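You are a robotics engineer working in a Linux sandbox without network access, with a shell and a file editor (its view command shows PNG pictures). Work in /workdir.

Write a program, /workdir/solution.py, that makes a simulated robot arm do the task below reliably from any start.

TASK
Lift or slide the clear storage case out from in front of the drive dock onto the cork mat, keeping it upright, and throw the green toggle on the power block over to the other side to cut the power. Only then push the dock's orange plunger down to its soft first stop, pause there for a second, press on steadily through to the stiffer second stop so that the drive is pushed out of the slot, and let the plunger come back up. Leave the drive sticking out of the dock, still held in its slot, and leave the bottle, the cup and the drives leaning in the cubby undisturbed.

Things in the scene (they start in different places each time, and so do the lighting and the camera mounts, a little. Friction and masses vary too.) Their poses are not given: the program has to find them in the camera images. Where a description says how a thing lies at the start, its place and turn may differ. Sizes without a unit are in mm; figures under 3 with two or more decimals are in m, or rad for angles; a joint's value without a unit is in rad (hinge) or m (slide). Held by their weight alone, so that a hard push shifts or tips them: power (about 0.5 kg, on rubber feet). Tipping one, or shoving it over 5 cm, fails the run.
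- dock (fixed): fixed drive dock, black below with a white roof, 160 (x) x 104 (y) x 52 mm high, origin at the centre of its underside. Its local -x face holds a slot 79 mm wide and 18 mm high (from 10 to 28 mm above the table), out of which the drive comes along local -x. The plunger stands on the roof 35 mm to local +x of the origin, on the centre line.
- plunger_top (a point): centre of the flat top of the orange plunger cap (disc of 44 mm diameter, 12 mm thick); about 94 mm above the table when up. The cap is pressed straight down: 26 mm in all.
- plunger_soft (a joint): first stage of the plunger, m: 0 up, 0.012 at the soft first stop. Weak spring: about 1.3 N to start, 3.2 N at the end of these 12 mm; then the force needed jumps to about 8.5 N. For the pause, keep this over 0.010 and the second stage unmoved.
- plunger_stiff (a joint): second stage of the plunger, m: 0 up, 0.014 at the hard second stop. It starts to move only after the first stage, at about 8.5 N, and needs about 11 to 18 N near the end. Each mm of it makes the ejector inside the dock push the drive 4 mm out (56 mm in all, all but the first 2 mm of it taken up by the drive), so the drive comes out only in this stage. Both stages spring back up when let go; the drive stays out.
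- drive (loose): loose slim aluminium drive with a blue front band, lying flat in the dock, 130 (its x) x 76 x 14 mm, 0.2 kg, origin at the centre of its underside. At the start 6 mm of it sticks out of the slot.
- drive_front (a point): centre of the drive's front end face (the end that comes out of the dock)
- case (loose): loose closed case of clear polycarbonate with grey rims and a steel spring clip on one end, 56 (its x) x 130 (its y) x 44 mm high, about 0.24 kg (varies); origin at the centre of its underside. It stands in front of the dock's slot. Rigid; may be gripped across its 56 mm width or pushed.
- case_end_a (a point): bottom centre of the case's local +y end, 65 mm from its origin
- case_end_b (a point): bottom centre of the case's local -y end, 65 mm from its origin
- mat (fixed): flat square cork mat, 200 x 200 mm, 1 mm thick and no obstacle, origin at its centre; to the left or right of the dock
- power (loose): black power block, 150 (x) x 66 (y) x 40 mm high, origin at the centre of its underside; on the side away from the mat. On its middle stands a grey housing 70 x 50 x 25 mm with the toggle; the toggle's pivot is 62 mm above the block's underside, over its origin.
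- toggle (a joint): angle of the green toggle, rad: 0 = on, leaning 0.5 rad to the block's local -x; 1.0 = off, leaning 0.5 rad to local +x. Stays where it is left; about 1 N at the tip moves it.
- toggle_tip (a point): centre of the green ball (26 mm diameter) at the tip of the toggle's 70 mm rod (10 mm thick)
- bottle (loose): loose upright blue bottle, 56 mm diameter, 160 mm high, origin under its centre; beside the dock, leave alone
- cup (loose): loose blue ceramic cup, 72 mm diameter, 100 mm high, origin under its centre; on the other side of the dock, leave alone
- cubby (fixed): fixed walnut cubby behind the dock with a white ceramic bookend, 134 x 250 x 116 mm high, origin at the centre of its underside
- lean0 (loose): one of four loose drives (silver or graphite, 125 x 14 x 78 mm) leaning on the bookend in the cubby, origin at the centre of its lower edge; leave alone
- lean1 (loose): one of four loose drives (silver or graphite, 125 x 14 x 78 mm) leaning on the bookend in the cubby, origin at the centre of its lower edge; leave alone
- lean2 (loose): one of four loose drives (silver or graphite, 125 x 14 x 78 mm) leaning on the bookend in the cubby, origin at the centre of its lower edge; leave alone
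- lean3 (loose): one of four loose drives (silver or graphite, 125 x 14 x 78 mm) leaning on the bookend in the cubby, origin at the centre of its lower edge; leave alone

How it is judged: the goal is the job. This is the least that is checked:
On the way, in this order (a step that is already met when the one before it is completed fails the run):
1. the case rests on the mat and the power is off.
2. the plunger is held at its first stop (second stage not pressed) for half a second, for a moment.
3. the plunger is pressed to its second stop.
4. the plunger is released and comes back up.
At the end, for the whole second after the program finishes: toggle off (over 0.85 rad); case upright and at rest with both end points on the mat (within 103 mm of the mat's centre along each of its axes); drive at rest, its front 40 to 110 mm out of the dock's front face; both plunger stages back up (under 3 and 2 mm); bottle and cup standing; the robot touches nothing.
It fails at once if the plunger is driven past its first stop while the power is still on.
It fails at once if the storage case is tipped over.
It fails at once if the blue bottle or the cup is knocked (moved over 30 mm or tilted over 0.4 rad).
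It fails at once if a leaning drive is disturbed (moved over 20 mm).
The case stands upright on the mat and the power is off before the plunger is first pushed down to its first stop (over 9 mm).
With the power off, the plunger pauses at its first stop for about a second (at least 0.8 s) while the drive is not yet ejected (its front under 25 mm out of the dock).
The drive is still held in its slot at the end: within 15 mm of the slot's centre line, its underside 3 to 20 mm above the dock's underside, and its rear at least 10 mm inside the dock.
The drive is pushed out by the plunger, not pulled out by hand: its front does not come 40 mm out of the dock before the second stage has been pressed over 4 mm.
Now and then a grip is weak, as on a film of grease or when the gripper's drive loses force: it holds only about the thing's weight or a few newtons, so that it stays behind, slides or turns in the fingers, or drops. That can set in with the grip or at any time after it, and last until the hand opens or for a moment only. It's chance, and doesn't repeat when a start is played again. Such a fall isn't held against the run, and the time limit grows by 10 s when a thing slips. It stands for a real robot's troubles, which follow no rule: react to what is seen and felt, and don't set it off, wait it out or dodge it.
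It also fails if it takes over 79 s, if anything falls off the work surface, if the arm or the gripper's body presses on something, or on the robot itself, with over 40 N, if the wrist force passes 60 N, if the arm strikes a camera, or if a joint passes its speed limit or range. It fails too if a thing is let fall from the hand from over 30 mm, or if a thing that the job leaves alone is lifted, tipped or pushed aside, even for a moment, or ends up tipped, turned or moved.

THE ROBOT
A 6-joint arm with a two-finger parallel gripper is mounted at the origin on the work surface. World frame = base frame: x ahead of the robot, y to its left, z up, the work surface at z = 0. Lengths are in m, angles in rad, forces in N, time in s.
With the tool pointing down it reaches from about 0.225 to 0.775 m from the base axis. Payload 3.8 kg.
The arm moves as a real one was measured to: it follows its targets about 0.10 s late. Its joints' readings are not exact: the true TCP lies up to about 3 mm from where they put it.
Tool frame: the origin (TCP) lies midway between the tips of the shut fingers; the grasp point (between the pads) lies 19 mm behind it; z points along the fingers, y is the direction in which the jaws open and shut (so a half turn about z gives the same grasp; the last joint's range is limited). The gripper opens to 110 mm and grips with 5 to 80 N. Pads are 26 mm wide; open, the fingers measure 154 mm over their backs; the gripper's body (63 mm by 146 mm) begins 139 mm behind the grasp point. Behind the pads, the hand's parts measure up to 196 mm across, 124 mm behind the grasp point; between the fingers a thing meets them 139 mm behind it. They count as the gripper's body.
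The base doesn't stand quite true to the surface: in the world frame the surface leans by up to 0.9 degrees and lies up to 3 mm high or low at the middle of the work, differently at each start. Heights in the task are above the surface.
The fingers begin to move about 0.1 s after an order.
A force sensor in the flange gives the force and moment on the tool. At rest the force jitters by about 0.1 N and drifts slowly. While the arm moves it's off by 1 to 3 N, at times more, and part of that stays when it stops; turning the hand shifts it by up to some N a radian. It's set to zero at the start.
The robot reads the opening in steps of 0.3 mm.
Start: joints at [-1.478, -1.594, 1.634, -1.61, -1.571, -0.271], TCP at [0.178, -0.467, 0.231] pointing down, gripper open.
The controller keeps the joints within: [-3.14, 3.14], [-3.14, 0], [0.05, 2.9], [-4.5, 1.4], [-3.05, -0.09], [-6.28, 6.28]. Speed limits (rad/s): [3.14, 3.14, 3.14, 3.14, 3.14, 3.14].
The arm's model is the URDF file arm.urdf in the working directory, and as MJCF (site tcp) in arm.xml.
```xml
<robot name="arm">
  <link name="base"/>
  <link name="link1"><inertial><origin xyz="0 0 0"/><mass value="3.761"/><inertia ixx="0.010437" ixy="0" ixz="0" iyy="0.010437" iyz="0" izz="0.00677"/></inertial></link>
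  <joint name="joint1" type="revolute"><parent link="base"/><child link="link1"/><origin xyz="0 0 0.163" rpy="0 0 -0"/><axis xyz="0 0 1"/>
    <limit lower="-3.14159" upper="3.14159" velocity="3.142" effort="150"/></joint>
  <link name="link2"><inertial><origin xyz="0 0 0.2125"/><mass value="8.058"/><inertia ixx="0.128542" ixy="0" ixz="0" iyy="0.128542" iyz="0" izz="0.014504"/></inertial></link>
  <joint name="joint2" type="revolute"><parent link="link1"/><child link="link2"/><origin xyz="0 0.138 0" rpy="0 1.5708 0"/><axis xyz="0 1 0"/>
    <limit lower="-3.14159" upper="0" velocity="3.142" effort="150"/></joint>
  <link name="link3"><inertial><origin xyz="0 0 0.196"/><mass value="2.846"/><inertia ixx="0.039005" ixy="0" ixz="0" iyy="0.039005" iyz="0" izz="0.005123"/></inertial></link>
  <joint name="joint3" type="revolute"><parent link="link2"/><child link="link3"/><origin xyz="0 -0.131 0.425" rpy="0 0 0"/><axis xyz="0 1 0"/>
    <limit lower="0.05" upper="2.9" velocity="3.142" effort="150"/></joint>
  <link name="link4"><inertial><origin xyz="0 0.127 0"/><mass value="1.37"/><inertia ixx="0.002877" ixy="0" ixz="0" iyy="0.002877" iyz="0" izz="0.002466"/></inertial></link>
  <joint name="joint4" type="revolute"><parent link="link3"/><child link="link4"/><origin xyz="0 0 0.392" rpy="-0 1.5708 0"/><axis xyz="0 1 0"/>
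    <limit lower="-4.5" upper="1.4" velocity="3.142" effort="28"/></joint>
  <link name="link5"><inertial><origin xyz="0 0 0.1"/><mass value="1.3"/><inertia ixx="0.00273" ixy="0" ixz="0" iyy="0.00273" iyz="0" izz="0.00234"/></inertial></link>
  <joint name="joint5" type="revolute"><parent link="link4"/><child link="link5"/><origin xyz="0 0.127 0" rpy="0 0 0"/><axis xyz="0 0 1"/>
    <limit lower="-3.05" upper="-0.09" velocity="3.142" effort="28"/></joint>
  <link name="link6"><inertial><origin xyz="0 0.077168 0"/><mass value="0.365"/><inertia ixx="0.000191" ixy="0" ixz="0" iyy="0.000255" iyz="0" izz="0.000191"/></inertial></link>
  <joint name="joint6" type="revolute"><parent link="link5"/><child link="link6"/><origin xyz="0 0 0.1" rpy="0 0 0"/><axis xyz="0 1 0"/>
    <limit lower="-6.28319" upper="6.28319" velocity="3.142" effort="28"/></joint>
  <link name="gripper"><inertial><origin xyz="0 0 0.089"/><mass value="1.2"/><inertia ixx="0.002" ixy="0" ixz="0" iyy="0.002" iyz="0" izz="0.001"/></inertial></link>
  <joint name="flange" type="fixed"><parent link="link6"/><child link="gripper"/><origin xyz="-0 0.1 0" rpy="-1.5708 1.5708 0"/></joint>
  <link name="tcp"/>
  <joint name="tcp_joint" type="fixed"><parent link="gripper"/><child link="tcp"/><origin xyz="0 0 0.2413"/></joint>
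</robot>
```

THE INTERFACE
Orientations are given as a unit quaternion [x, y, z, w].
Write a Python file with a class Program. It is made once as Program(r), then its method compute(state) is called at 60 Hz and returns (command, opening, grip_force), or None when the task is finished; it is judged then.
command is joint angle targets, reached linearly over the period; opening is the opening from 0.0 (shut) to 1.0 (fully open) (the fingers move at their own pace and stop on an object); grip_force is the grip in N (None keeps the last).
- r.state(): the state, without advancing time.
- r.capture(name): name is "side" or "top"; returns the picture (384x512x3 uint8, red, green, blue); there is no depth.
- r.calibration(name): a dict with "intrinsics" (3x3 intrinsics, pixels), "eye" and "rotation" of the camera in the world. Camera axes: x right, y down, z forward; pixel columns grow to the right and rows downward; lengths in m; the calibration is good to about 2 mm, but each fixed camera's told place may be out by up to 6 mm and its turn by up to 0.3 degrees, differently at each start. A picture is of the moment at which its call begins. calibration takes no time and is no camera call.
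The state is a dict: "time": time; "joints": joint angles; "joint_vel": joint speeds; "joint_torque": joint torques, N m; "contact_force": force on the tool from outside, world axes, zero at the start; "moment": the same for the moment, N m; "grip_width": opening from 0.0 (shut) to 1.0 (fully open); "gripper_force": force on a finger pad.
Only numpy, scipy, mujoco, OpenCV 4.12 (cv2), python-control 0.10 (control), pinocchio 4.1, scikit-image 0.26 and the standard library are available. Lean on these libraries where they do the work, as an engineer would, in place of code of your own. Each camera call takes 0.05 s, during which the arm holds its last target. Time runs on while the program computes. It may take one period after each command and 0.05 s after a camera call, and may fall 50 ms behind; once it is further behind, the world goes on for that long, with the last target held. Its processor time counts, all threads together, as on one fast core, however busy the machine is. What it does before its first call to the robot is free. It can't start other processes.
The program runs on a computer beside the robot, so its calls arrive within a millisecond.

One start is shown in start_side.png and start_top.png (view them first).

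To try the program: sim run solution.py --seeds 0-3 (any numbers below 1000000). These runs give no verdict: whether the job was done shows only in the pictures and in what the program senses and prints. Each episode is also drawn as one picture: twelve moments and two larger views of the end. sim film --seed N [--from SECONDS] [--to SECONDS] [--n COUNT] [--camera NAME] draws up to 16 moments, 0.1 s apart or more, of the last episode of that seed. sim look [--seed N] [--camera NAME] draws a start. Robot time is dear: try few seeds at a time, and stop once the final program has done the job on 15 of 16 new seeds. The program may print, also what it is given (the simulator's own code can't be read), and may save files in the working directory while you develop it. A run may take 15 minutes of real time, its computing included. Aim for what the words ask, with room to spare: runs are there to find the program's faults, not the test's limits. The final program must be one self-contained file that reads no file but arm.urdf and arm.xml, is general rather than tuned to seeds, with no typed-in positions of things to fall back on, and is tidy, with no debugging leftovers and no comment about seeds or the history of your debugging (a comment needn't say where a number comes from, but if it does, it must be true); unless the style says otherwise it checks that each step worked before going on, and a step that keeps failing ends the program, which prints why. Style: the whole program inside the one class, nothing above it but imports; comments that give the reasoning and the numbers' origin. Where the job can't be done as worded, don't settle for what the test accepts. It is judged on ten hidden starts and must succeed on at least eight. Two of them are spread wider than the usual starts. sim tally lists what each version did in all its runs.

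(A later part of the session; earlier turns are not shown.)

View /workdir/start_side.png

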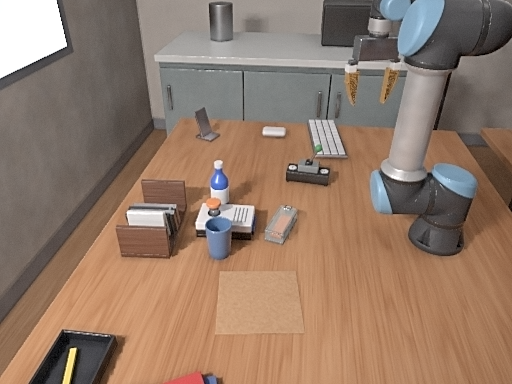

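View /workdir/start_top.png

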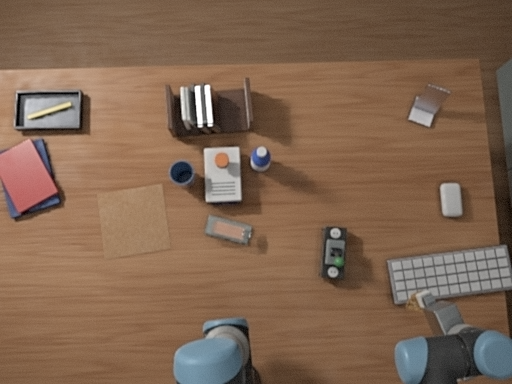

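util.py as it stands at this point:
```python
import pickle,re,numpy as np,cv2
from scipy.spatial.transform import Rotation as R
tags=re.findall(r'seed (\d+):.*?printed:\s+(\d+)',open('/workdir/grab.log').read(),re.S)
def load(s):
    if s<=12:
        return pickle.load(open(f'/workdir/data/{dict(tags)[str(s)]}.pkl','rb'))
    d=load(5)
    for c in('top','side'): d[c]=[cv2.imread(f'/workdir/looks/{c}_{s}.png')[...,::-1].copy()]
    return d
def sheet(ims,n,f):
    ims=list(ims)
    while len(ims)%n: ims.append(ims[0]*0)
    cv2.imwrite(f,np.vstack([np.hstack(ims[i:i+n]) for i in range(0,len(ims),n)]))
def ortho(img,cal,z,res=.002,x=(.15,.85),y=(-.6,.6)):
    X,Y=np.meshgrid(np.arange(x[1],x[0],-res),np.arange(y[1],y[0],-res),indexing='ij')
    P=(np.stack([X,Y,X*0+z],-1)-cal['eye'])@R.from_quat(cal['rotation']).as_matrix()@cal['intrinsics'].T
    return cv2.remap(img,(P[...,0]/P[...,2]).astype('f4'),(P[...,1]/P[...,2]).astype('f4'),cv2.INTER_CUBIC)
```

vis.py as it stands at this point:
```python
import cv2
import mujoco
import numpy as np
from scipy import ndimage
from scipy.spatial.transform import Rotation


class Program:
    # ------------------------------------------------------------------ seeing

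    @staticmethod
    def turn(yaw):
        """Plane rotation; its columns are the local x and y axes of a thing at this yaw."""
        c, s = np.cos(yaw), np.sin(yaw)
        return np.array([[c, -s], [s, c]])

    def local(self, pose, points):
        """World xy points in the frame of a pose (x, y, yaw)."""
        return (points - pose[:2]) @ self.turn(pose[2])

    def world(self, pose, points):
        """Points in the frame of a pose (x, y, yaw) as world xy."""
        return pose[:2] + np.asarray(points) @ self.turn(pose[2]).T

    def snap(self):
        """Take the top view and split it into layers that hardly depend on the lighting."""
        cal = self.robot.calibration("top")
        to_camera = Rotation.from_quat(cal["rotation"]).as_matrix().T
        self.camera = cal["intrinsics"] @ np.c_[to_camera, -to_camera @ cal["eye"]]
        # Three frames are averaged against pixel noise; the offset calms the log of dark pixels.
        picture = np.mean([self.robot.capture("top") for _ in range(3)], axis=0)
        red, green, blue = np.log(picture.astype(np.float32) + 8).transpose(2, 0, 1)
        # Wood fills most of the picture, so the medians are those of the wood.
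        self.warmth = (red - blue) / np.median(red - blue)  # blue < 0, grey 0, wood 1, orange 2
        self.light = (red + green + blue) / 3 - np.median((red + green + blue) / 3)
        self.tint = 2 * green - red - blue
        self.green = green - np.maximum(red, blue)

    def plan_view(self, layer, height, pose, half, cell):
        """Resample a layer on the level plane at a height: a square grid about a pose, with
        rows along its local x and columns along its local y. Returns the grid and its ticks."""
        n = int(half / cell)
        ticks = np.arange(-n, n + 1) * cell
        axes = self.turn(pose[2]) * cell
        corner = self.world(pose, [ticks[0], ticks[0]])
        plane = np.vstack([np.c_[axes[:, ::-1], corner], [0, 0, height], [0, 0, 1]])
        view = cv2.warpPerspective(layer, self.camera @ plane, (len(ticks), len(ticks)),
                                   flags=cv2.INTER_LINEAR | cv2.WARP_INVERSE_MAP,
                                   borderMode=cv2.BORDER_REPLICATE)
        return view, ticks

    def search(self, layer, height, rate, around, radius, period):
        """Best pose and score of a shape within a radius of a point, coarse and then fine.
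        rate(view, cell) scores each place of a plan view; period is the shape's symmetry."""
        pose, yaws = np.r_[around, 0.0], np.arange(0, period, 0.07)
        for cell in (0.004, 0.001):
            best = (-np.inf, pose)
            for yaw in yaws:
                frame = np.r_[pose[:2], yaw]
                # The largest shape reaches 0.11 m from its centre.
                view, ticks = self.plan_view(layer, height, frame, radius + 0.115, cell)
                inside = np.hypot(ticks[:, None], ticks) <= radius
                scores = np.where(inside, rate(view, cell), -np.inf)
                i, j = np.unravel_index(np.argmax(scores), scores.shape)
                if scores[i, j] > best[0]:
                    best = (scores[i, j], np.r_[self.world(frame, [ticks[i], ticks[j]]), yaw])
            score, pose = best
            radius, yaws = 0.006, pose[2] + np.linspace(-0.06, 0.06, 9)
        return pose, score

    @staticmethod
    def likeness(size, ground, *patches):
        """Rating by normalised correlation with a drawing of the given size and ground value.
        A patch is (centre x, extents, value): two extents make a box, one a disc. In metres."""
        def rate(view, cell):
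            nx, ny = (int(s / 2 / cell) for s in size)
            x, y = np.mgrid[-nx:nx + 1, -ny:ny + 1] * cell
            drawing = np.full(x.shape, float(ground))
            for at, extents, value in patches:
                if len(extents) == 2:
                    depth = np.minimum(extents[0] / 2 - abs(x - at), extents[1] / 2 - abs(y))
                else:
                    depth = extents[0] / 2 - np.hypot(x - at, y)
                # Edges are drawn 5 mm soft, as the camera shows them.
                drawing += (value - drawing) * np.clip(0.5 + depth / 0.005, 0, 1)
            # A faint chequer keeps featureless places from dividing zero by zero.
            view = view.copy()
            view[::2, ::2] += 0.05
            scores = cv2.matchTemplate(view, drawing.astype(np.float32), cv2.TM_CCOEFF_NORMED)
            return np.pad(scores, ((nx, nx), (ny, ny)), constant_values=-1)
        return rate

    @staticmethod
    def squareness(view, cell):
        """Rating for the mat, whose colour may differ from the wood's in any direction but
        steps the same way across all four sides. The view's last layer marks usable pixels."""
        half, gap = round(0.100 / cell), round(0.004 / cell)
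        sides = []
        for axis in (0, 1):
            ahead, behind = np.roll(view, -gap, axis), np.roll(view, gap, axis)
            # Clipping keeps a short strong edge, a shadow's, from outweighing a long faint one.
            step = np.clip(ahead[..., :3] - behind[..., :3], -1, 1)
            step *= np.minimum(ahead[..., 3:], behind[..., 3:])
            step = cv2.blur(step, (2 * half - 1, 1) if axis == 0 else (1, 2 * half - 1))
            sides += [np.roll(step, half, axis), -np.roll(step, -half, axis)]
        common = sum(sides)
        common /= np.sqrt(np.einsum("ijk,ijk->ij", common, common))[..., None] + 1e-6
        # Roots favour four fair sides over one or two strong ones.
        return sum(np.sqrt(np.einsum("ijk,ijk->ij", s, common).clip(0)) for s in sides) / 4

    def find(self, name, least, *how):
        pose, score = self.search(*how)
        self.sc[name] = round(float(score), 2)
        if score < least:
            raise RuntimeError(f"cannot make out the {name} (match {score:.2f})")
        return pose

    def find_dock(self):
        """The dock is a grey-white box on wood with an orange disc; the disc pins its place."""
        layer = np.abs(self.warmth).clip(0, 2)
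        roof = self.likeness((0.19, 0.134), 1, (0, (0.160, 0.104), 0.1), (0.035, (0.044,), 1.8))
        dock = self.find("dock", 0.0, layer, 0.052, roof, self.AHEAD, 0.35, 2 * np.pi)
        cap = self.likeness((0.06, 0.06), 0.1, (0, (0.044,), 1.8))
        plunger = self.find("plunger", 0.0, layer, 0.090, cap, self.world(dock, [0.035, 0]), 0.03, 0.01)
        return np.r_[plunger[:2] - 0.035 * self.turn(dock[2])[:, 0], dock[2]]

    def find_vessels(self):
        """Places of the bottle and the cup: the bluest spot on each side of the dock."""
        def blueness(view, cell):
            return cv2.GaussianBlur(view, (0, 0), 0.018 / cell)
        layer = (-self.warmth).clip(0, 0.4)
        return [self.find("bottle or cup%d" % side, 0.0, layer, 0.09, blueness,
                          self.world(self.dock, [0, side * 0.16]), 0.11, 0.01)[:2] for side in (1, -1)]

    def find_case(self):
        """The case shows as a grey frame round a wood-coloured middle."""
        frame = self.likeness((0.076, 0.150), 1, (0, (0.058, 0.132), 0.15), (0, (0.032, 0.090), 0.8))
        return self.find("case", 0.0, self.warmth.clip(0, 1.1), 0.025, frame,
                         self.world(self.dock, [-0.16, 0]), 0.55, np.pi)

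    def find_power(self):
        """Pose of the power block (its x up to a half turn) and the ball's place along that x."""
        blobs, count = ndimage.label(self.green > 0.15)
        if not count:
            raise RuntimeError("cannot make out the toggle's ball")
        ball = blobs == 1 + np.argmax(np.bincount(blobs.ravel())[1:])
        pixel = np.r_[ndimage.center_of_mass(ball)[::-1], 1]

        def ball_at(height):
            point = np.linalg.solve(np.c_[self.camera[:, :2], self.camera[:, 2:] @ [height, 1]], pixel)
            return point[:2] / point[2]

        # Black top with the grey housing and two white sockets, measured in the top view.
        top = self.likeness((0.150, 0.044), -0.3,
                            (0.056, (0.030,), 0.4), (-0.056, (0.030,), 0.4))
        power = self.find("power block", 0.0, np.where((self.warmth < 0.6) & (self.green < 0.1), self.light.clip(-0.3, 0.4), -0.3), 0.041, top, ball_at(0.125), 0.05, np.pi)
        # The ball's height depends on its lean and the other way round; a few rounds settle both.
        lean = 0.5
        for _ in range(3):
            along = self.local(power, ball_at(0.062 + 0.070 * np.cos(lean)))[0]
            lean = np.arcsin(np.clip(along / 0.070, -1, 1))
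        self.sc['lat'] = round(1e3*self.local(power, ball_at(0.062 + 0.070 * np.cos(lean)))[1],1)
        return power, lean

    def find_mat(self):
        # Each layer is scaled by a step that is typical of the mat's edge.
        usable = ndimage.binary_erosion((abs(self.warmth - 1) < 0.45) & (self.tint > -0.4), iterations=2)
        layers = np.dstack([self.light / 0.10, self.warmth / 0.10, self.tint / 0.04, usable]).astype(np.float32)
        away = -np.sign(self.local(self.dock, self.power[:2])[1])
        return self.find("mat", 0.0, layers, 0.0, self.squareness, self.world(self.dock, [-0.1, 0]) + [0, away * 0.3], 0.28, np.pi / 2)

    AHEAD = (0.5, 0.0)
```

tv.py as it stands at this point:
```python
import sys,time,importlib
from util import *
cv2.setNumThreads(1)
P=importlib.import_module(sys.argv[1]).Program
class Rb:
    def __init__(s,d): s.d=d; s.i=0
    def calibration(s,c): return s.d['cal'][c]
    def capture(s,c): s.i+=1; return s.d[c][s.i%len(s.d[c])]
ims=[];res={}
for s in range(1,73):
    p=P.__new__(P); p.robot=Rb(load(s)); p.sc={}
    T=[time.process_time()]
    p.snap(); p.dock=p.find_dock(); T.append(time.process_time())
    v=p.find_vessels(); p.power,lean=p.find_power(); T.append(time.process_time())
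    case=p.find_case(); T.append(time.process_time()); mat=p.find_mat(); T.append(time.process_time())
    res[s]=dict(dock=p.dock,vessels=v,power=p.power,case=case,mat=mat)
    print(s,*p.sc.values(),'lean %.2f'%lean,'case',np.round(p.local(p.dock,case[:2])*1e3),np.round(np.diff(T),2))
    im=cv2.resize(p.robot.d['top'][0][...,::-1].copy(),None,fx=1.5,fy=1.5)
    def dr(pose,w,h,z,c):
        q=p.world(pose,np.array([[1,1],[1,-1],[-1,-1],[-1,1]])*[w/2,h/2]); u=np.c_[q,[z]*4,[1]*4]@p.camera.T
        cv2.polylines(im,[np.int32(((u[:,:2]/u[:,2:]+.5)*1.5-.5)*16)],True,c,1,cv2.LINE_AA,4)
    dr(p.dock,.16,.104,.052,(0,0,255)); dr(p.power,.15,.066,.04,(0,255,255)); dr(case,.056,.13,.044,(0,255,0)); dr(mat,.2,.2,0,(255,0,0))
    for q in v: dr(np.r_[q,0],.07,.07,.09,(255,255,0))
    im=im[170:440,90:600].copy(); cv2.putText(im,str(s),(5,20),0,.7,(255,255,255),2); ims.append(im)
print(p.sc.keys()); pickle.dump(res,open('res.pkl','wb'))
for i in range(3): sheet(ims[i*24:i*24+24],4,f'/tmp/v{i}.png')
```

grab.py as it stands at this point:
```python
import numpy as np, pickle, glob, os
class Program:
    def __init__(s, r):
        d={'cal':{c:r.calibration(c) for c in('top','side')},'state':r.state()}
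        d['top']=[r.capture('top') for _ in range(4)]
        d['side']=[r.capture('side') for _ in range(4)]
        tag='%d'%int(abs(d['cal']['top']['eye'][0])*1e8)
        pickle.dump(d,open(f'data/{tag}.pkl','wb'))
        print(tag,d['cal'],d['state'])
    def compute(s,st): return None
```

```bash
cd /workdir; cat > solution.py <<'E'
import cv2
import mujoco
import numpy as np
from scipy import ndimage
from scipy.spatial.transform import Rotation


class Program:
    """Move the case to the mat, cut the power, then eject the drive with the plunger.

    The job is one generator that yields once per control period. Things are found in the top
    view with the arm back at its start pose, where it hides nothing. Sight is only good to
    about 10 mm, so each contact is ended by the force sensor, and each step is checked by
    looking again. A pose is (x, y, yaw); the hand always points down and its pose is
    (x, y, z, yaw), the yaw being that of the line along which the jaws move. SI units.
    """

    PERIOD = 1 / 60
    FULL_OPENING = 0.110
    TRAVEL_HEIGHT = 0.21    # fingertips 50 mm over the bottle, the tallest thing
    GRIP_HEIGHT = 0.014     # fingertips clear of a surface up to 8 mm high, 30 mm of pad on the case
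    GRIP_FORCE = 25.0       # ten times the case's weight
    LIFT = 0.016            # clears the surface's lean, yet a dropped case lands upright
    CASE_HALF = np.array([0.028, 0.065])
    TRIES = 3

    def __init__(self, r):
        cv2.setNumThreads(1)
        self.model = mujoco.MjModel.from_xml_path("arm.xml")
        self.data = mujoco.MjData(self.model)
        self.robot = r
        self.state = r.state()
        self.home = np.array(self.state["joints"])
        self.joints = self.home.copy()
        self.opening = self.FULL_OPENING
        self.forces = []
        self.view_shift = np.zeros(2)
        self.steps = self.job()

    def compute(self, state):
        self.state = state
        self.forces.append(np.array(state["contact_force"]))
        try:
            next(self.steps)
        except StopIteration:
            return None
        return self.joints, self.opening / self.FULL_OPENING, self.GRIP_FORCE

    # ------------------------------------------------------------------ the job

    def job(self):
        try:
            self.survey()
            yield from self.clear_and_cut_power()
            yield from self.eject()
            print("Done: case on the mat, power off, drive out.")
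        except RuntimeError as reason:
            print("Giving up:", reason)
            yield from self.rise()

    def clear_and_cut_power(self):
        """Do whatever is still to do of the two, and look again, until both are seen done."""
        for attempt in range(self.TRIES + 2):
            placed = self.mat_margin(self.case) > 0.003 and self.drive_clearance(self.case) > 0.01
            off = self.lean > 0.41  # the task's limit is a lean of 0.35, the end stop is at 0.5
            if placed and off:
                return
            if attempt > self.TRIES:
                raise RuntimeError("the toggle is not off" if placed else "the case is not on the mat")
            if not placed:
                yield from self.move_case()
            if not off:
                yield from self.throw_toggle()
            yield from self.go_home()
            self.snap()
            self.case = self.find_case()
            self.power, self.lean = self.find_power(self.power[2])

    def move_case(self):
        """One try at carrying the case to the mat; the look that follows judges it."""
        path = self.plan_carry()
        if not (yield from self.straddle_case()):
            return
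        self.opening = 0.0
        yield from self.wait(0.8)
        if self.holding():
            lifted = self.hand() + [0, 0, self.LIFT, 0]
            yield from self.line(lifted, 0.04)
            # The path's yaw is that of the case, which the hand's may differ from by a half turn.
            offset = lifted[3] - path(0)[2]
            start_error = lifted[:2] - path(0)[:2]

            def carried(s):
                x, y, yaw = path(s)
                return np.r_[[x, y] + (1 - s) * start_error, lifted[2], yaw + offset]

            span = path(1) - path(0)
            seconds = max(1.0 + np.hypot(*span[:2]) / 0.2, abs(span[2]) / 0.6)
            yield from self.follow(carried, seconds, stop=lambda: not self.holding())
            yield from self.wait(0.3)
            # Set down by feel: the surface first takes the weight, then pushes back.
            rest = self.force(6)[2]
            yield from self.creep([0, 0, -1], self.LIFT + 0.008, 0.012, lambda: self.force()[2] - rest > 5)
        self.opening = 0.080
        yield from self.wait(0.6)
        yield from self.rise()

    def straddle_case(self):
        """Lower the open fingers round the case; False if they keep meeting something."""
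        toward_dock = self.turn(self.case[2])[:, 0] * np.sign(np.cos(self.case[2] - self.dock[2]))
        # Only some 45 mm is free between case and dock. Standing 6 mm back with the jaws 92 mm
        # open puts the finger on that side, 22 mm thick, in the middle of the gap.
        self.opening, aside = 0.092, -0.006
        for attempt in range(self.TRIES):
            xy = self.case[:2] + aside * toward_dock
            if attempt == 0:
                yield from self.travel(xy, self.case[2])
            yield from self.line(np.r_[xy, 0.056, self.hand()[3]], 0.2)
            yield from self.wait(0.25)
            rest = self.force(6)
            met = yield from self.creep([0, 0, -1], 0.056 - self.GRIP_HEIGHT, 0.022,
                                        lambda: np.linalg.norm(self.force() - rest) > 6)
            if not met:
                return True
            # Stopped high, that finger stands on the lid; lower down, its back rubs on the dock.
            aside += 0.007 if self.hand()[2] > 0.036 else -0.007
            yield from self.rise(0.056)
        yield from self.rise()
        return False

    def holding(self):
        """The jaws are at the case's width and squeeze with most of the force ordered."""
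        width = self.state["grip_width"] * self.FULL_OPENING
        return abs(width - 0.056) < 0.007 and self.state["gripper_force"] > self.GRIP_FORCE / 3

    def throw_toggle(self):
        """Push the ball over with the edges of both fingers, which cradle it in a narrow gap."""
        self.opening = 0.008
        push = np.r_[self.turn(self.power[2])[:, 0], 0]
        behind = 0.026  # ball's radius and half a finger's width
        start = 0.070 * np.sin(self.lean) - behind - 0.018
        end = 0.070 * np.sin(0.5) - behind
        xy = self.world(self.power, [start, 0])
        yield from self.travel(xy, self.power[2] + np.pi / 2)
        # The ball's centre moves between 123 and 132 mm up.
        yield from self.line(np.r_[xy, 0.108, self.hand()[3]], 0.15)
        yield from self.wait(0.25)
        rest = self.force(6)
        yield from self.creep(push, end - start + 0.006, 0.015, lambda: (rest - self.force()) @ push > 4.5)
        yield from self.line(self.hand() - np.r_[0.012 * push, 0], 0.04)
        yield from self.rise()

    def eject(self):
        for _ in range(2):
            yield from self.press_plunger()
            yield from self.go_home()
            self.snap()
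            out = self.drive_out()
            if 0.045 < out < 0.105:
                return
        raise RuntimeError(f"the drive stands {out * 1000:.0f} mm out of the dock")

    def press_plunger(self):
        self.opening = 0.0
        xy = self.world(self.dock, [0.035, 0])
        yield from self.travel(xy, self.dock[2])
        yield from self.line(np.r_[xy, 0.104, self.hand()[3]], 0.15)
        yield from self.wait(0.3)
        rest = self.force(6)[2]
        yield from self.creep([0, 0, -1], 0.032, 0.005, lambda: self.force()[2] - rest > 6.5)
        yield from self.wait(1.3)
        yield from self.creep([0, 0, -1], 0.018, 0.006, lambda: self.force()[2] - rest > 25)
        yield from self.wait(0.3)
        yield from self.line(np.r_[xy, 0.104, self.hand()[3]], 0.025)
        yield from self.rise()

    # ------------------------------------------------------------------ planning

    def mat_margin(self, case):
        """How far the case's corners are inside the mat's edge."""
        corners = self.world(case, self.CASE_HALF * [[1, 1], [1, -1], [-1, 1], [-1, -1]])
        return 0.100 - np.abs(self.local(self.mat, corners)).max()

    def outline(self, pose, x_from, x_to, half_y):
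        """Points round a rectangle given in the frame of a pose."""
        corners = np.array([[x_from, -half_y], [x_to, -half_y], [x_to, half_y], [x_from, half_y]])
        return self.world(pose, np.linspace(corners, np.roll(corners, 1, axis=0), 10).reshape(-1, 2))

    def gap(self, pose, half, points):
        """Distance from a rectangle at a pose to the nearest of some points."""
        return np.hypot(*(np.abs(self.local(pose, points)) - half).clip(0).T).min()

    def drive_clearance(self, case):
        """Distance from the case to the room that the drive needs, 60 mm in front of the dock."""
        return self.gap(case, self.CASE_HALF, self.outline(self.dock, -0.140, -0.080, 0.038))

    def plan_carry(self):
        """A path s -> case pose, s from 0 to 1, to a place well on the mat and clear of things."""
        boxes = np.vstack([self.outline(self.dock, -0.086, 0.080, 0.052),
                           self.outline(self.power, -0.075, 0.075, 0.033)])

        def crowding(pose):
            # The hand's wide part passes over the boxes, but not safely over the bottle. Both
            # vessels count with the cup's radius. Any gap over 40 mm is as good as another.
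            gaps = np.array([self.gap(pose, self.CASE_HALF, boxes),
                             self.gap(pose, [0.062, 0.013], boxes),
                             self.gap(pose, self.CASE_HALF, self.vessels) - 0.036,
                             self.gap(pose, [0.085, 0.032], self.vessels) - 0.036])
            return np.sum((1 - gaps / 0.040).clip(0) ** 2)

        def goal_cost(goal):
            return (3 * crowding(goal) + 3 * max(0, 1 - self.drive_clearance(goal) / 0.040) ** 2
                    + 3 * max(0, 1 - self.mat_margin(goal) / 0.032) ** 2
                    + 0.05 * abs(goal[2] - self.case[2]) + np.hypot(*(goal[:2] - self.mat[:2])))

        def curve(goal, bow):
            back = -bow * np.r_[self.turn(self.dock[2])[:, 0], 0]
            return lambda s: (1 - s) * self.case + s * goal + 4 * s * (1 - s) * back

        def path_cost(goal, bow):
            path = curve(goal, bow)
            return goal_cost(goal) + bow + np.mean([3 * crowding(path(s)) for s in np.linspace(0, 1, 20)])

        shifts = np.linspace(-0.036, 0.036, 7)
        goals = [np.r_[self.world(self.mat, [x, y]), self.case[2] + yaw]
                 for x in shifts for y in shifts for yaw in np.linspace(-np.pi / 2, np.pi / 2, 15)]
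        options = [(goal, bow) for goal in sorted(goals, key=goal_cost)[:12] for bow in (0, 0.03, 0.06)]
        return curve(*min(options, key=lambda option: path_cost(*option)))

    # ------------------------------------------------------------------ moving

    def forward(self, joints):
        """Place and rotation matrix of the TCP."""
        self.data.qpos[:] = joints
        mujoco.mj_kinematics(self.model, self.data)
        site = self.data.site("tcp")
        return site.xpos.copy(), site.xmat.reshape(3, 3).copy()

    def hand(self):
        """The hand's pose as last ordered."""
        place, axes = self.forward(self.joints)
        return np.r_[place, np.arctan2(axes[1, 1], axes[0, 1])]

    def inverse(self, hand, joints):
        """Joint angles for a hand pose, by Newton steps from nearby joint angles."""
        c, s = np.cos(hand[3]), np.sin(hand[3])
        wanted = np.array([[-s, c, 0], [c, s, 0], [0, 0, -1]])
        jacobian = np.zeros((6, 6))
        for _ in range(50):
            place, axes = self.forward(joints)
            error = np.r_[hand[:3] - place, Rotation.from_matrix(wanted @ axes.T).as_rotvec()]
            if np.abs(error).max() < 1e-6:
                return joints
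            mujoco.mj_comPos(self.model, self.data)
            mujoco.mj_jacSite(self.model, self.data, jacobian[:3], jacobian[3:], self.model.site("tcp").id)
            step = np.linalg.solve(jacobian, error)
            joints = joints + step / max(1, np.abs(step).max() / 0.3)
        raise RuntimeError(f"{hand[:3].round(3)} is out of reach")

    def force(self, samples=2):
        """Force on the tool, averaged over the last few periods."""
        return np.mean(self.forces[-samples:], axis=0)

    def wait(self, seconds):
        for _ in range(round(seconds / self.PERIOD)):
            yield

    def ease(self, seconds):
        """Minimum-jerk progress from 0 to 1, one value per period."""
        t = np.linspace(0, 1, round(seconds / self.PERIOD) + 1)[1:]
        return t ** 3 * (10 - 15 * t + 6 * t ** 2)

    def swing(self, goal):
        """Joint-space move at travel height; peaks at under 60% of the joints' speed limit."""
        start = self.joints
        for s in self.ease(max(1.0, np.abs(goal - start).max() / 1.0)):
            self.joints = start + s * (goal - start)
            yield

    def go_home(self):
        yield from self.swing(self.home)
        yield from self.wait(0.15)

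    def travel(self, xy, yaw):
        """Swing over a place, with the jaws along a yaw or its opposite, whichever is nearer."""
        now = self.hand()
        # Turning the base alone gives a first guess on the arm's present branch.
        sweep = np.arctan2(xy[1], xy[0]) - np.arctan2(now[1], now[0])
        yaw += np.pi * round((now[3] + sweep - yaw) / np.pi)
        guess = self.joints + [sweep, 0, 0, 0, 0, 0]
        yield from self.swing(self.inverse(np.r_[xy, self.TRAVEL_HEIGHT, yaw], guess))

    def follow(self, path, seconds, stop=lambda: False):
        """Move the hand along path(s), s from 0 to 1, unless told to stop."""
        for s in self.ease(seconds):
            if stop():
                return
            self.joints = self.inverse(path(s), self.joints)
            yield

    def line(self, goal, speed):
        """Straight move at a mean speed."""
        start = self.hand()
        yield from self.follow(lambda s: start + s * (goal - start),
                               max(0.3, np.linalg.norm((goal - start)[:3]) / speed))

    def rise(self, height=TRAVEL_HEIGHT):
        x, y, _, yaw = self.hand()
        yield from self.line(np.array([x, y, height, yaw]), 0.2)

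    def creep(self, direction, distance, speed, felt):
        """Move steadily until something is felt, and say whether it was."""
        start, direction = self.hand(), np.r_[direction, 0]
        gone = pace = 0.0
        while gone < distance:
            if felt():
                # The arm lags its target; taking the target back to it cuts the overrun.
                gone = (self.forward(self.state["joints"])[0] - start[:3]) @ direction[:3]
                self.joints = self.inverse(start + gone * direction, self.joints)
                return True
            pace = min(speed, pace + speed * self.PERIOD / 0.2)
            gone = min(distance, gone + pace * self.PERIOD)
            self.joints = self.inverse(start + gone * direction, self.joints)
            yield
        return False

    # ------------------------------------------------------------------ seeing

    @staticmethod
    def turn(yaw):
        """Plane rotation; its columns are the local x and y axes of a thing at this yaw."""
        c, s = np.cos(yaw), np.sin(yaw)
        return np.array([[c, -s], [s, c]])

    def local(self, pose, points):
        """World xy points in the frame of a pose."""
        return (points - pose[:2]) @ self.turn(pose[2])

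    def world(self, pose, points):
        """Points in the frame of a pose as world xy."""
        return pose[:2] + np.asarray(points) @ self.turn(pose[2]).T

    def survey(self):
        """Find everything."""
        self.snap()
        self.align_views()
        self.dock = self.find_dock()
        self.vessels = self.find_vessels()
        self.power, self.lean = self.find_power(0.0)
        if self.lean > 0:  # the toggle starts on, leaning to the block's -x
            self.power[2] += np.pi
            self.lean = -self.lean
        self.case = self.find_case()
        self.mat = self.find_mat()

    def projection(self, name, shift=(0, 0)):
        """A camera's 3x4 matrix, with its told place shifted in the plane."""
        cal = self.robot.calibration(name)
        to_camera = Rotation.from_quat(cal["rotation"]).as_matrix().T
        return cal["intrinsics"] @ np.c_[to_camera, -to_camera @ (cal["eye"] + np.r_[shift, 0])]

    def log_colours(self, name, frames):
        """Log red, green and blue of the mean of some frames; the offset calms dark pixels."""
        picture = np.mean([self.robot.capture(name) for _ in range(frames)], axis=0)
        return np.log(picture.astype(np.float32) + 8).transpose(2, 0, 1)

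    def snap(self):
        """Take the top view and split it into layers that hardly depend on the lighting."""
        self.camera = self.projection("top", self.view_shift)
        red, green, blue = colours = self.log_colours("top", 3)
        # Wood fills most of the picture, so the medians are those of the wood.
        self.warmth = (red - blue) / np.median(red - blue)  # blue < 0, grey 0, wood 1, orange 2
        self.light = colours.mean(axis=0) - np.median(colours.mean(axis=0))
        self.tint = 2 * green - red - blue
        self.ball = self.ball_pixel(colours)
        if self.ball is None:
            raise RuntimeError("cannot make out the toggle's ball")

    @staticmethod
    def ball_pixel(colours):
        """Centre of the largest green spot, or None if there is none wholly in the picture."""
        red, green, blue = colours
        blobs, count = ndimage.label(green - np.maximum(red, blue) > 0.15)
        if not count:
            return None
        ball = blobs == 1 + np.argmax(np.bincount(blobs.ravel())[1:])
        if ball.sum() < 20 or ball[1:-1, 1:-1].sum() < ball.sum():
            return None
        return np.array(ndimage.center_of_mass(ball)[::-1])

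    @staticmethod
    def ground(camera, pixel, height):
        """Where a pixel's ray meets the level plane at a height."""
        point = np.linalg.solve(np.c_[camera[:, :2], camera[:, 2:] @ [height, 1]], np.r_[pixel, 1])
        return point[:2] / point[2]

    def align_views(self):
        """Average the two cameras' independent calibration errors, using the ball as a mark.
        The side camera looks low over the table, so it only counts across its line of sight."""
        pixel = self.ball_pixel(self.log_colours("side", 1))
        if pixel is None:
            return
        side = self.ground(self.projection("side"), pixel, 0.125)
        sight = side - self.robot.calibration("side")["eye"][:2]
        across = np.array([-sight[1], sight[0]]) / np.linalg.norm(sight)
        mismatch = (side - self.ground(self.camera, self.ball, 0.125)) @ across
        if abs(mismatch) < 0.025:  # the two stated tolerances allow no more
            self.view_shift = mismatch / 2 * across
            self.camera = self.projection("top", self.view_shift)

    def plan_view(self, layer, height, pose, half, cell):
        """Resample a layer on the level plane at a height: a square grid about a pose, with
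        rows along its local x and columns along its local y. Returns the grid and its ticks."""
        n = int(half / cell)
        ticks = np.arange(-n, n + 1) * cell
        axes = self.turn(pose[2]) * cell
        corner = self.world(pose, [ticks[0], ticks[0]])
        plane = np.vstack([np.c_[axes[:, ::-1], corner], [0, 0, height], [0, 0, 1]])
        view = cv2.warpPerspective(layer, self.camera @ plane, (len(ticks), len(ticks)),
                                   flags=cv2.INTER_LINEAR | cv2.WARP_INVERSE_MAP,
                                   borderMode=cv2.BORDER_REPLICATE)
        return view, ticks

    def find(self, name, layer, height, rate, near, radius, twist, least):
        """Pose of a shape within a radius and a twist of the pose `near`, coarse and then fine.
        rate(view, cell) scores each place of a plan view; the best must reach `least`."""
        pose, step = np.asarray(near, float), 0.07
        for cell in (0.004, 0.001):
            best = (-np.inf, pose)
            for yaw in np.linspace(-twist, twist, 1 + round(2 * twist / step)) + pose[2]:
                frame = np.r_[pose[:2], yaw]
                # The largest shape reaches 0.11 m from its centre along its axes.
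                view, ticks = self.plan_view(layer, height, frame, radius + 0.115, cell)
                scores = np.where(np.hypot(ticks[:, None], ticks) <= radius, rate(view, cell), -np.inf)
                i, j = np.unravel_index(np.argmax(scores), scores.shape)
                if scores[i, j] > best[0]:
                    best = (scores[i, j], np.r_[self.world(frame, [ticks[i], ticks[j]]), yaw])
            score, pose = best
            radius, twist, step = 0.006, min(twist, 0.06), 0.015
        if score < least:
            raise RuntimeError(f"cannot make out the {name} (match {score:.2f})")
        return pose

    @staticmethod
    def likeness(size, ground, *patches):
        """Rating by normalised correlation with a drawing of the given size and ground value.
        A patch is (centre x, extents, value): two extents make a box, one a disc."""
        def rate(view, cell):
            nx, ny = (int(s / 2 / cell) for s in size)
            x, y = np.mgrid[-nx:nx + 1, -ny:ny + 1] * cell
            drawing = np.full(x.shape, float(ground))
            for at, extents, value in patches:
                if len(extents) == 2:
                    depth = np.minimum(extents[0] / 2 - abs(x - at), extents[1] / 2 - abs(y))
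                else:
                    depth = extents[0] / 2 - np.hypot(x - at, y)
                # Edges are drawn 5 mm soft, about as the camera shows them.
                drawing += (value - drawing) * np.clip(0.5 + depth / 0.005, 0, 1)
            # A faint grid of dots keeps featureless places from dividing zero by zero.
            view[::2, ::2] += 0.05
            scores = cv2.matchTemplate(view, drawing.astype(np.float32), cv2.TM_CCOEFF_NORMED)
            return np.pad(scores, ((nx, nx), (ny, ny)), constant_values=-1)
        return rate

    @staticmethod
    def squareness(view, cell):
        """Rating for the mat, whose colour may differ from the wood's in any direction but
        steps the same way across all four sides. The view's last layer marks usable pixels."""
        half, gap = round(0.100 / cell), round(0.004 / cell)
        sides = []
        for axis in (0, 1):
            ahead, behind = np.roll(view, -gap, axis), np.roll(view, gap, axis)
            # Clipping keeps a short strong edge, a shadow's, from outweighing a long faint one.
            step = np.clip(ahead[..., :3] - behind[..., :3], -1, 1)
            step *= np.minimum(ahead[..., 3:], behind[..., 3:])
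            step = cv2.blur(step, (2 * half - 1, 1) if axis == 0 else (1, 2 * half - 1))
            sides += [np.roll(step, half, axis), -np.roll(step, -half, axis)]
        common = sum(sides)
        common /= np.sqrt(np.einsum("ijk,ijk->ij", common, common))[..., None] + 1e-6
        # Roots favour four fair sides over one or two strong ones.
        return sum(np.sqrt(np.einsum("ijk,ijk->ij", s, common).clip(0)) for s in sides) / 4

    def find_dock(self):
        """The dock is a white box on wood with an orange disc; the disc pins its place."""
        layer = np.abs(self.warmth).clip(0, 2)
        roof = self.likeness((0.190, 0.134), 1, (0, (0.160, 0.104), 0.1), (0.035, (0.044,), 1.8))
        # Search all that the arm can reach ahead of it.
        dock = self.find("dock", layer, 0.052, roof, [0.4, 0, 0], 0.45, np.pi, 0.6)
        cap = self.likeness((0.060, 0.060), 0.1, (0, (0.044,), 1.8))
        near = np.r_[self.world(dock, [0.035, 0]), dock[2]]
        plunger = self.find("plunger", layer, 0.090, cap, near, 0.03, 0, 0.7)
        return np.r_[self.world(plunger, [-0.035, 0]), dock[2]]

    def find_vessels(self):
        """Places of the bottle and the cup: a round blue thing on each side of the dock."""
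        disc = self.likeness((0.090, 0.090), 1, (0, (0.066,), -0.4))
        sides = [np.r_[self.world(self.dock, [0, y]), 0] for y in (0.15, -0.15)]
        return np.array([self.find("bottle or cup", self.warmth.clip(-0.4, 1), 0.07, disc, near, 0.1, 0, 0.4)[:2]
                         for near in sides])

    def find_case(self):
        """The case shows as a grey frame round a wood-coloured middle."""
        frame = self.likeness((0.076, 0.150), 1, (0, (0.058, 0.132), 0.15), (0, (0.032, 0.090), 0.8))
        near = np.r_[self.world(self.dock, [-0.16, 0]), self.dock[2]]
        return self.find("case", self.warmth.clip(0, 1.1), 0.025, frame, near, 0.65, np.pi / 2, 0.65)

    def find_power(self, yaw):
        """Pose of the power block, within a quarter turn of a yaw, and the toggle's lean to its +x."""
        body = self.likeness((0.174, 0.094), 1, (0, (0.152, 0.070), 0.1))
        near = np.r_[self.ground(self.camera, self.ball, 0.125), yaw]
        power = self.find("power block", self.warmth.clip(0.2, 1), 0.025, body, near, 0.055, np.pi / 2, 0.5)
        # Two white sockets on its top, measured in the top view, fix it more finely than its outline.
        sockets = self.likeness((0.150, 0.044), -0.3, (0.056, (0.030,), 0.4), (-0.056, (0.030,), 0.4))
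        white = np.where(self.warmth < 0.6, self.light.clip(-0.3, 0.4), -0.3)
        power = self.find("power block's sockets", white, 0.041, sockets, power, 0.012, 0.07, 0.3)
        # The ball's height depends on its lean and the other way round; a few rounds settle both.
        lean = 0.5
        for _ in range(3):
            ball = self.ground(self.camera, self.ball, 0.062 + 0.070 * np.cos(lean))
            lean = np.arcsin(np.clip(self.local(power, ball)[0] / 0.070, -1, 1))
        return power, lean

    def find_mat(self):
        """The mat lies on the side of the dock away from the power block."""
        usable = ndimage.binary_erosion((abs(self.warmth - 1) < 0.45) & (self.tint > -0.4), iterations=2)
        # Each layer is scaled by a step that is typical of the mat's edge.
        layers = np.dstack([self.light / 0.10, self.warmth / 0.10, self.tint / 0.04, usable])
        away = np.sign(self.dock[1] - self.power[1])
        near = np.r_[self.world(self.dock, [-0.1, 0]) + [0, away * 0.32], 0]
        return self.find("mat", layers.astype(np.float32), 0.0, self.squareness, near, 0.3, np.pi / 4, 0.55)

    def drive_out(self):
        """How far the drive's blue front band stands out of the dock's front face."""
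        view, ticks = self.plan_view(self.warmth, 0.024, self.dock, 0.21, 0.001)
        profile = view[:, np.abs(ticks) < 0.025].mean(axis=1)
        blue = ticks[(profile < -0.2) & (ticks < -0.080)]
        return -0.080 - blue.min() if len(blue) else 0.0
E
cat > mkdev.sh <<'E'
sed 's/^class Program:/class Base:/' solution.py > dev.py
cat >> dev.py <<'X'


import pickle, time as _t
class Program(Base):
    def __init__(s, r):
        s.log=[]; s.pics=[]; s.last=None
        super().__init__(r)
        s.tag='%d'%int(abs(r.calibration('top')['eye'][0])*1e8); print('tag',s.tag)
    def log_colours(s,name,frames):
        c=super().log_colours(name,frames); s.pics.append((name,c,s.robot.calibration(name))); return c
    def find_power(s,yaw):
        p=super().find_power(yaw); print(' power',np.round(p[0],4),'lean %.3f'%p[1]); return p
    def find_case(s):
        p=super().find_case(); print(' case',np.round(p,4),'margin %.3f'%s.mat_margin(p) if hasattr(s,'mat') else s.view_shift.round(4)); return p
    def plan_carry(s):
        p=super().plan_carry(); print(' goal',p(1).round(4),'mat',s.mat.round(3)); return p
    def drive_out(s):
        p=super().drive_out(); print(' drive out %.3f'%p); return p
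    def compute(s,st):
        out=super().compute(st)
        g=s.steps; names=[]
        while g is not None and hasattr(g,'gi_code'): names.append(g.gi_code.co_name); g=g.gi_yieldfrom
        ph='/'.join(names[2:])
        s.log.append(dict(t=st['time'],ph=ph,p=s.forward(st['joints'])[0],c=s.hand(),f=np.array(st['contact_force']),m=np.array(st['moment']),w=st['grip_width']*110,g=st['gripper_force']))
        top=names[2] if len(names)>2 else ''
        if top!=s.last: print('%.1f'%st['time'],top); s.last=top
        if out is None:
            pickle.dump(dict(log=s.log,pics=s.pics,**{k:getattr(s,k,None) for k in('dock','power','mat','case','vessels','view_shift')}),open(f'runs/{s.tag}.pkl','wb'))
        return out
X
E
mkdir -p runs; cat > tv.py <<'E'
import sys,time,importlib,re
from util import *
cv2.setNumThreads(1)
src=open('solution.py').read().replace("        if score < least:","        self.sc.append(round(float(score),2))\n        if score < least:")
ns={}; exec(src,ns); P=ns['Program']
class Rb:
    def __init__(s,d): s.d=d; s.i=0
    def calibration(s,c): return s.d['cal'][c]
    def capture(s,c): s.i+=1; return s.d[c][s.i%len(s.d[c])]
    def state(s): return s.d['state']
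ims=[];SC=[];a,b=map(int,sys.argv[1:3])
for s in range(a,b+1):
    p=P(Rb(load(s))); p.sc=[]
    t0=time.process_time()
    try: p.survey()
    except RuntimeError as e: print(s,'FAIL',e); continue
    t1=time.process_time(); path=p.plan_carry(); t2=time.process_time()
    boxes=np.vstack([p.outline(p.dock,-.086,.08,.052),p.outline(p.power,-.075,.075,.033)])
    g=np.min([[p.gap(path(u),p.CASE_HALF,boxes),p.gap(path(u),[.05,.013],boxes),p.gap(path(u),p.CASE_HALF,p.vessels)-.036,p.gap(path(u),[.085,.032],p.vessels)-.036] for u in np.linspace(0,1,40)],0)
    lat=p.local(p.power,p.ground(p.camera,p.ball,.062+.07*np.cos(p.lean)))[1]
    SC.append([*p.sc,p.lean,lat*1e3,*g*1e3,p.mat_margin(path(1))*1e3,p.drive_clearance(path(1))*1e3,path(1)[2]-path(0)[2],p.drive_out()*1e3,t1-t0,t2-t1,s])
    im=cv2.resize(p.robot.d['top'][0][...,::-1].copy(),None,fx=1.5,fy=1.5)
    def dr(pose,w,h,z,c):
        q=p.world(pose,np.array([[1,1],[1,-1],[-1,-1],[-1,1]])*[w/2,h/2]); u=np.c_[q,[z]*4,[1]*4]@p.camera.T
        cv2.polylines(im,[np.int32(((u[:,:2]/u[:,2:]+.5)*1.5-.5)*16)],True,c,1,cv2.LINE_AA,4)
    dr(p.dock,.16,.104,.052,(0,0,255)); dr(p.power,.15,.066,.04,(0,255,255)); dr(p.mat,.2,.2,0,(255,0,0))
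    for u in(0,.5,1): dr(path(u),.056,.13,.022,(0,255,0))
    for q in p.vessels: dr(np.r_[q,0],.07,.07,.07,(255,255,0))
    im=im[170:440,90:600].copy(); cv2.putText(im,str(s),(5,20),0,.7,(255,255,255),2); ims.append(im)
SC=np.array(SC)
for n,c in zip('dock plunger v1 v2 power sockets case mat lean lat g_case g_finger g_vess g_hand margin drive dyaw out tsurvey tplan'.split(),SC.T):
    print('%9s min %.2f (%d) med %.2f max %.2f (%d)'%(n,c.min(),SC[c.argmin(),-1],np.median(c),c.max(),SC[c.argmax(),-1]))
for i in range((len(ims)+23)//24): sheet(ims[i*24:i*24+24],4,f'/tmp/v{i}.png')
E
python3 tv.py 1 72
```

View /tmp/v2.png

```text
     dock min 0.82 (41) med 0.86 max 0.92 (26)
  plunger min 0.94 (30) med 0.95 max 0.96 (14)
       v1 min 0.82 (64) med 0.91 max 0.95 (3)
       v2 min 0.75 (17) med 0.90 max 0.96 (5)
    power min 0.86 (71) med 0.92 max 0.96 (7)
  sockets min 0.55 (64) med 0.73 max 0.86 (21)
     case min 0.88 (34) med 0.91 max 0.93 (23)
      mat min 0.83 (18) med 1.18 max 1.30 (41)
     lean min -0.55 (63) med -0.46 max -0.35 (1)
      lat min -4.11 (31) med -0.13 max 3.26 (16)
   g_case min 20.35 (62) med 38.76 max 53.39 (29)
 g_finger min 16.23 (31) med 23.70 max 33.48 (29)
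   g_vess min 31.07 (72) med 108.83 max 146.15 (29)
   g_hand min 39.11 (72) med 75.38 max 111.22 (29)
   margin min 28.97 (72) med 32.26 max 34.82 (59)
    drive min 38.67 (7) med 199.84 max 372.85 (56)
     dyaw min -1.35 (72) med 0.00 max 0.22 (4)
      out min 0.00 (1) med 0.00 max 5.00 (22)
  tsurvey min 0.60 (6) med 0.64 max 0.70 (68)
    tplan min 0.10 (41) med 0.11 max 0.11 (16)
```

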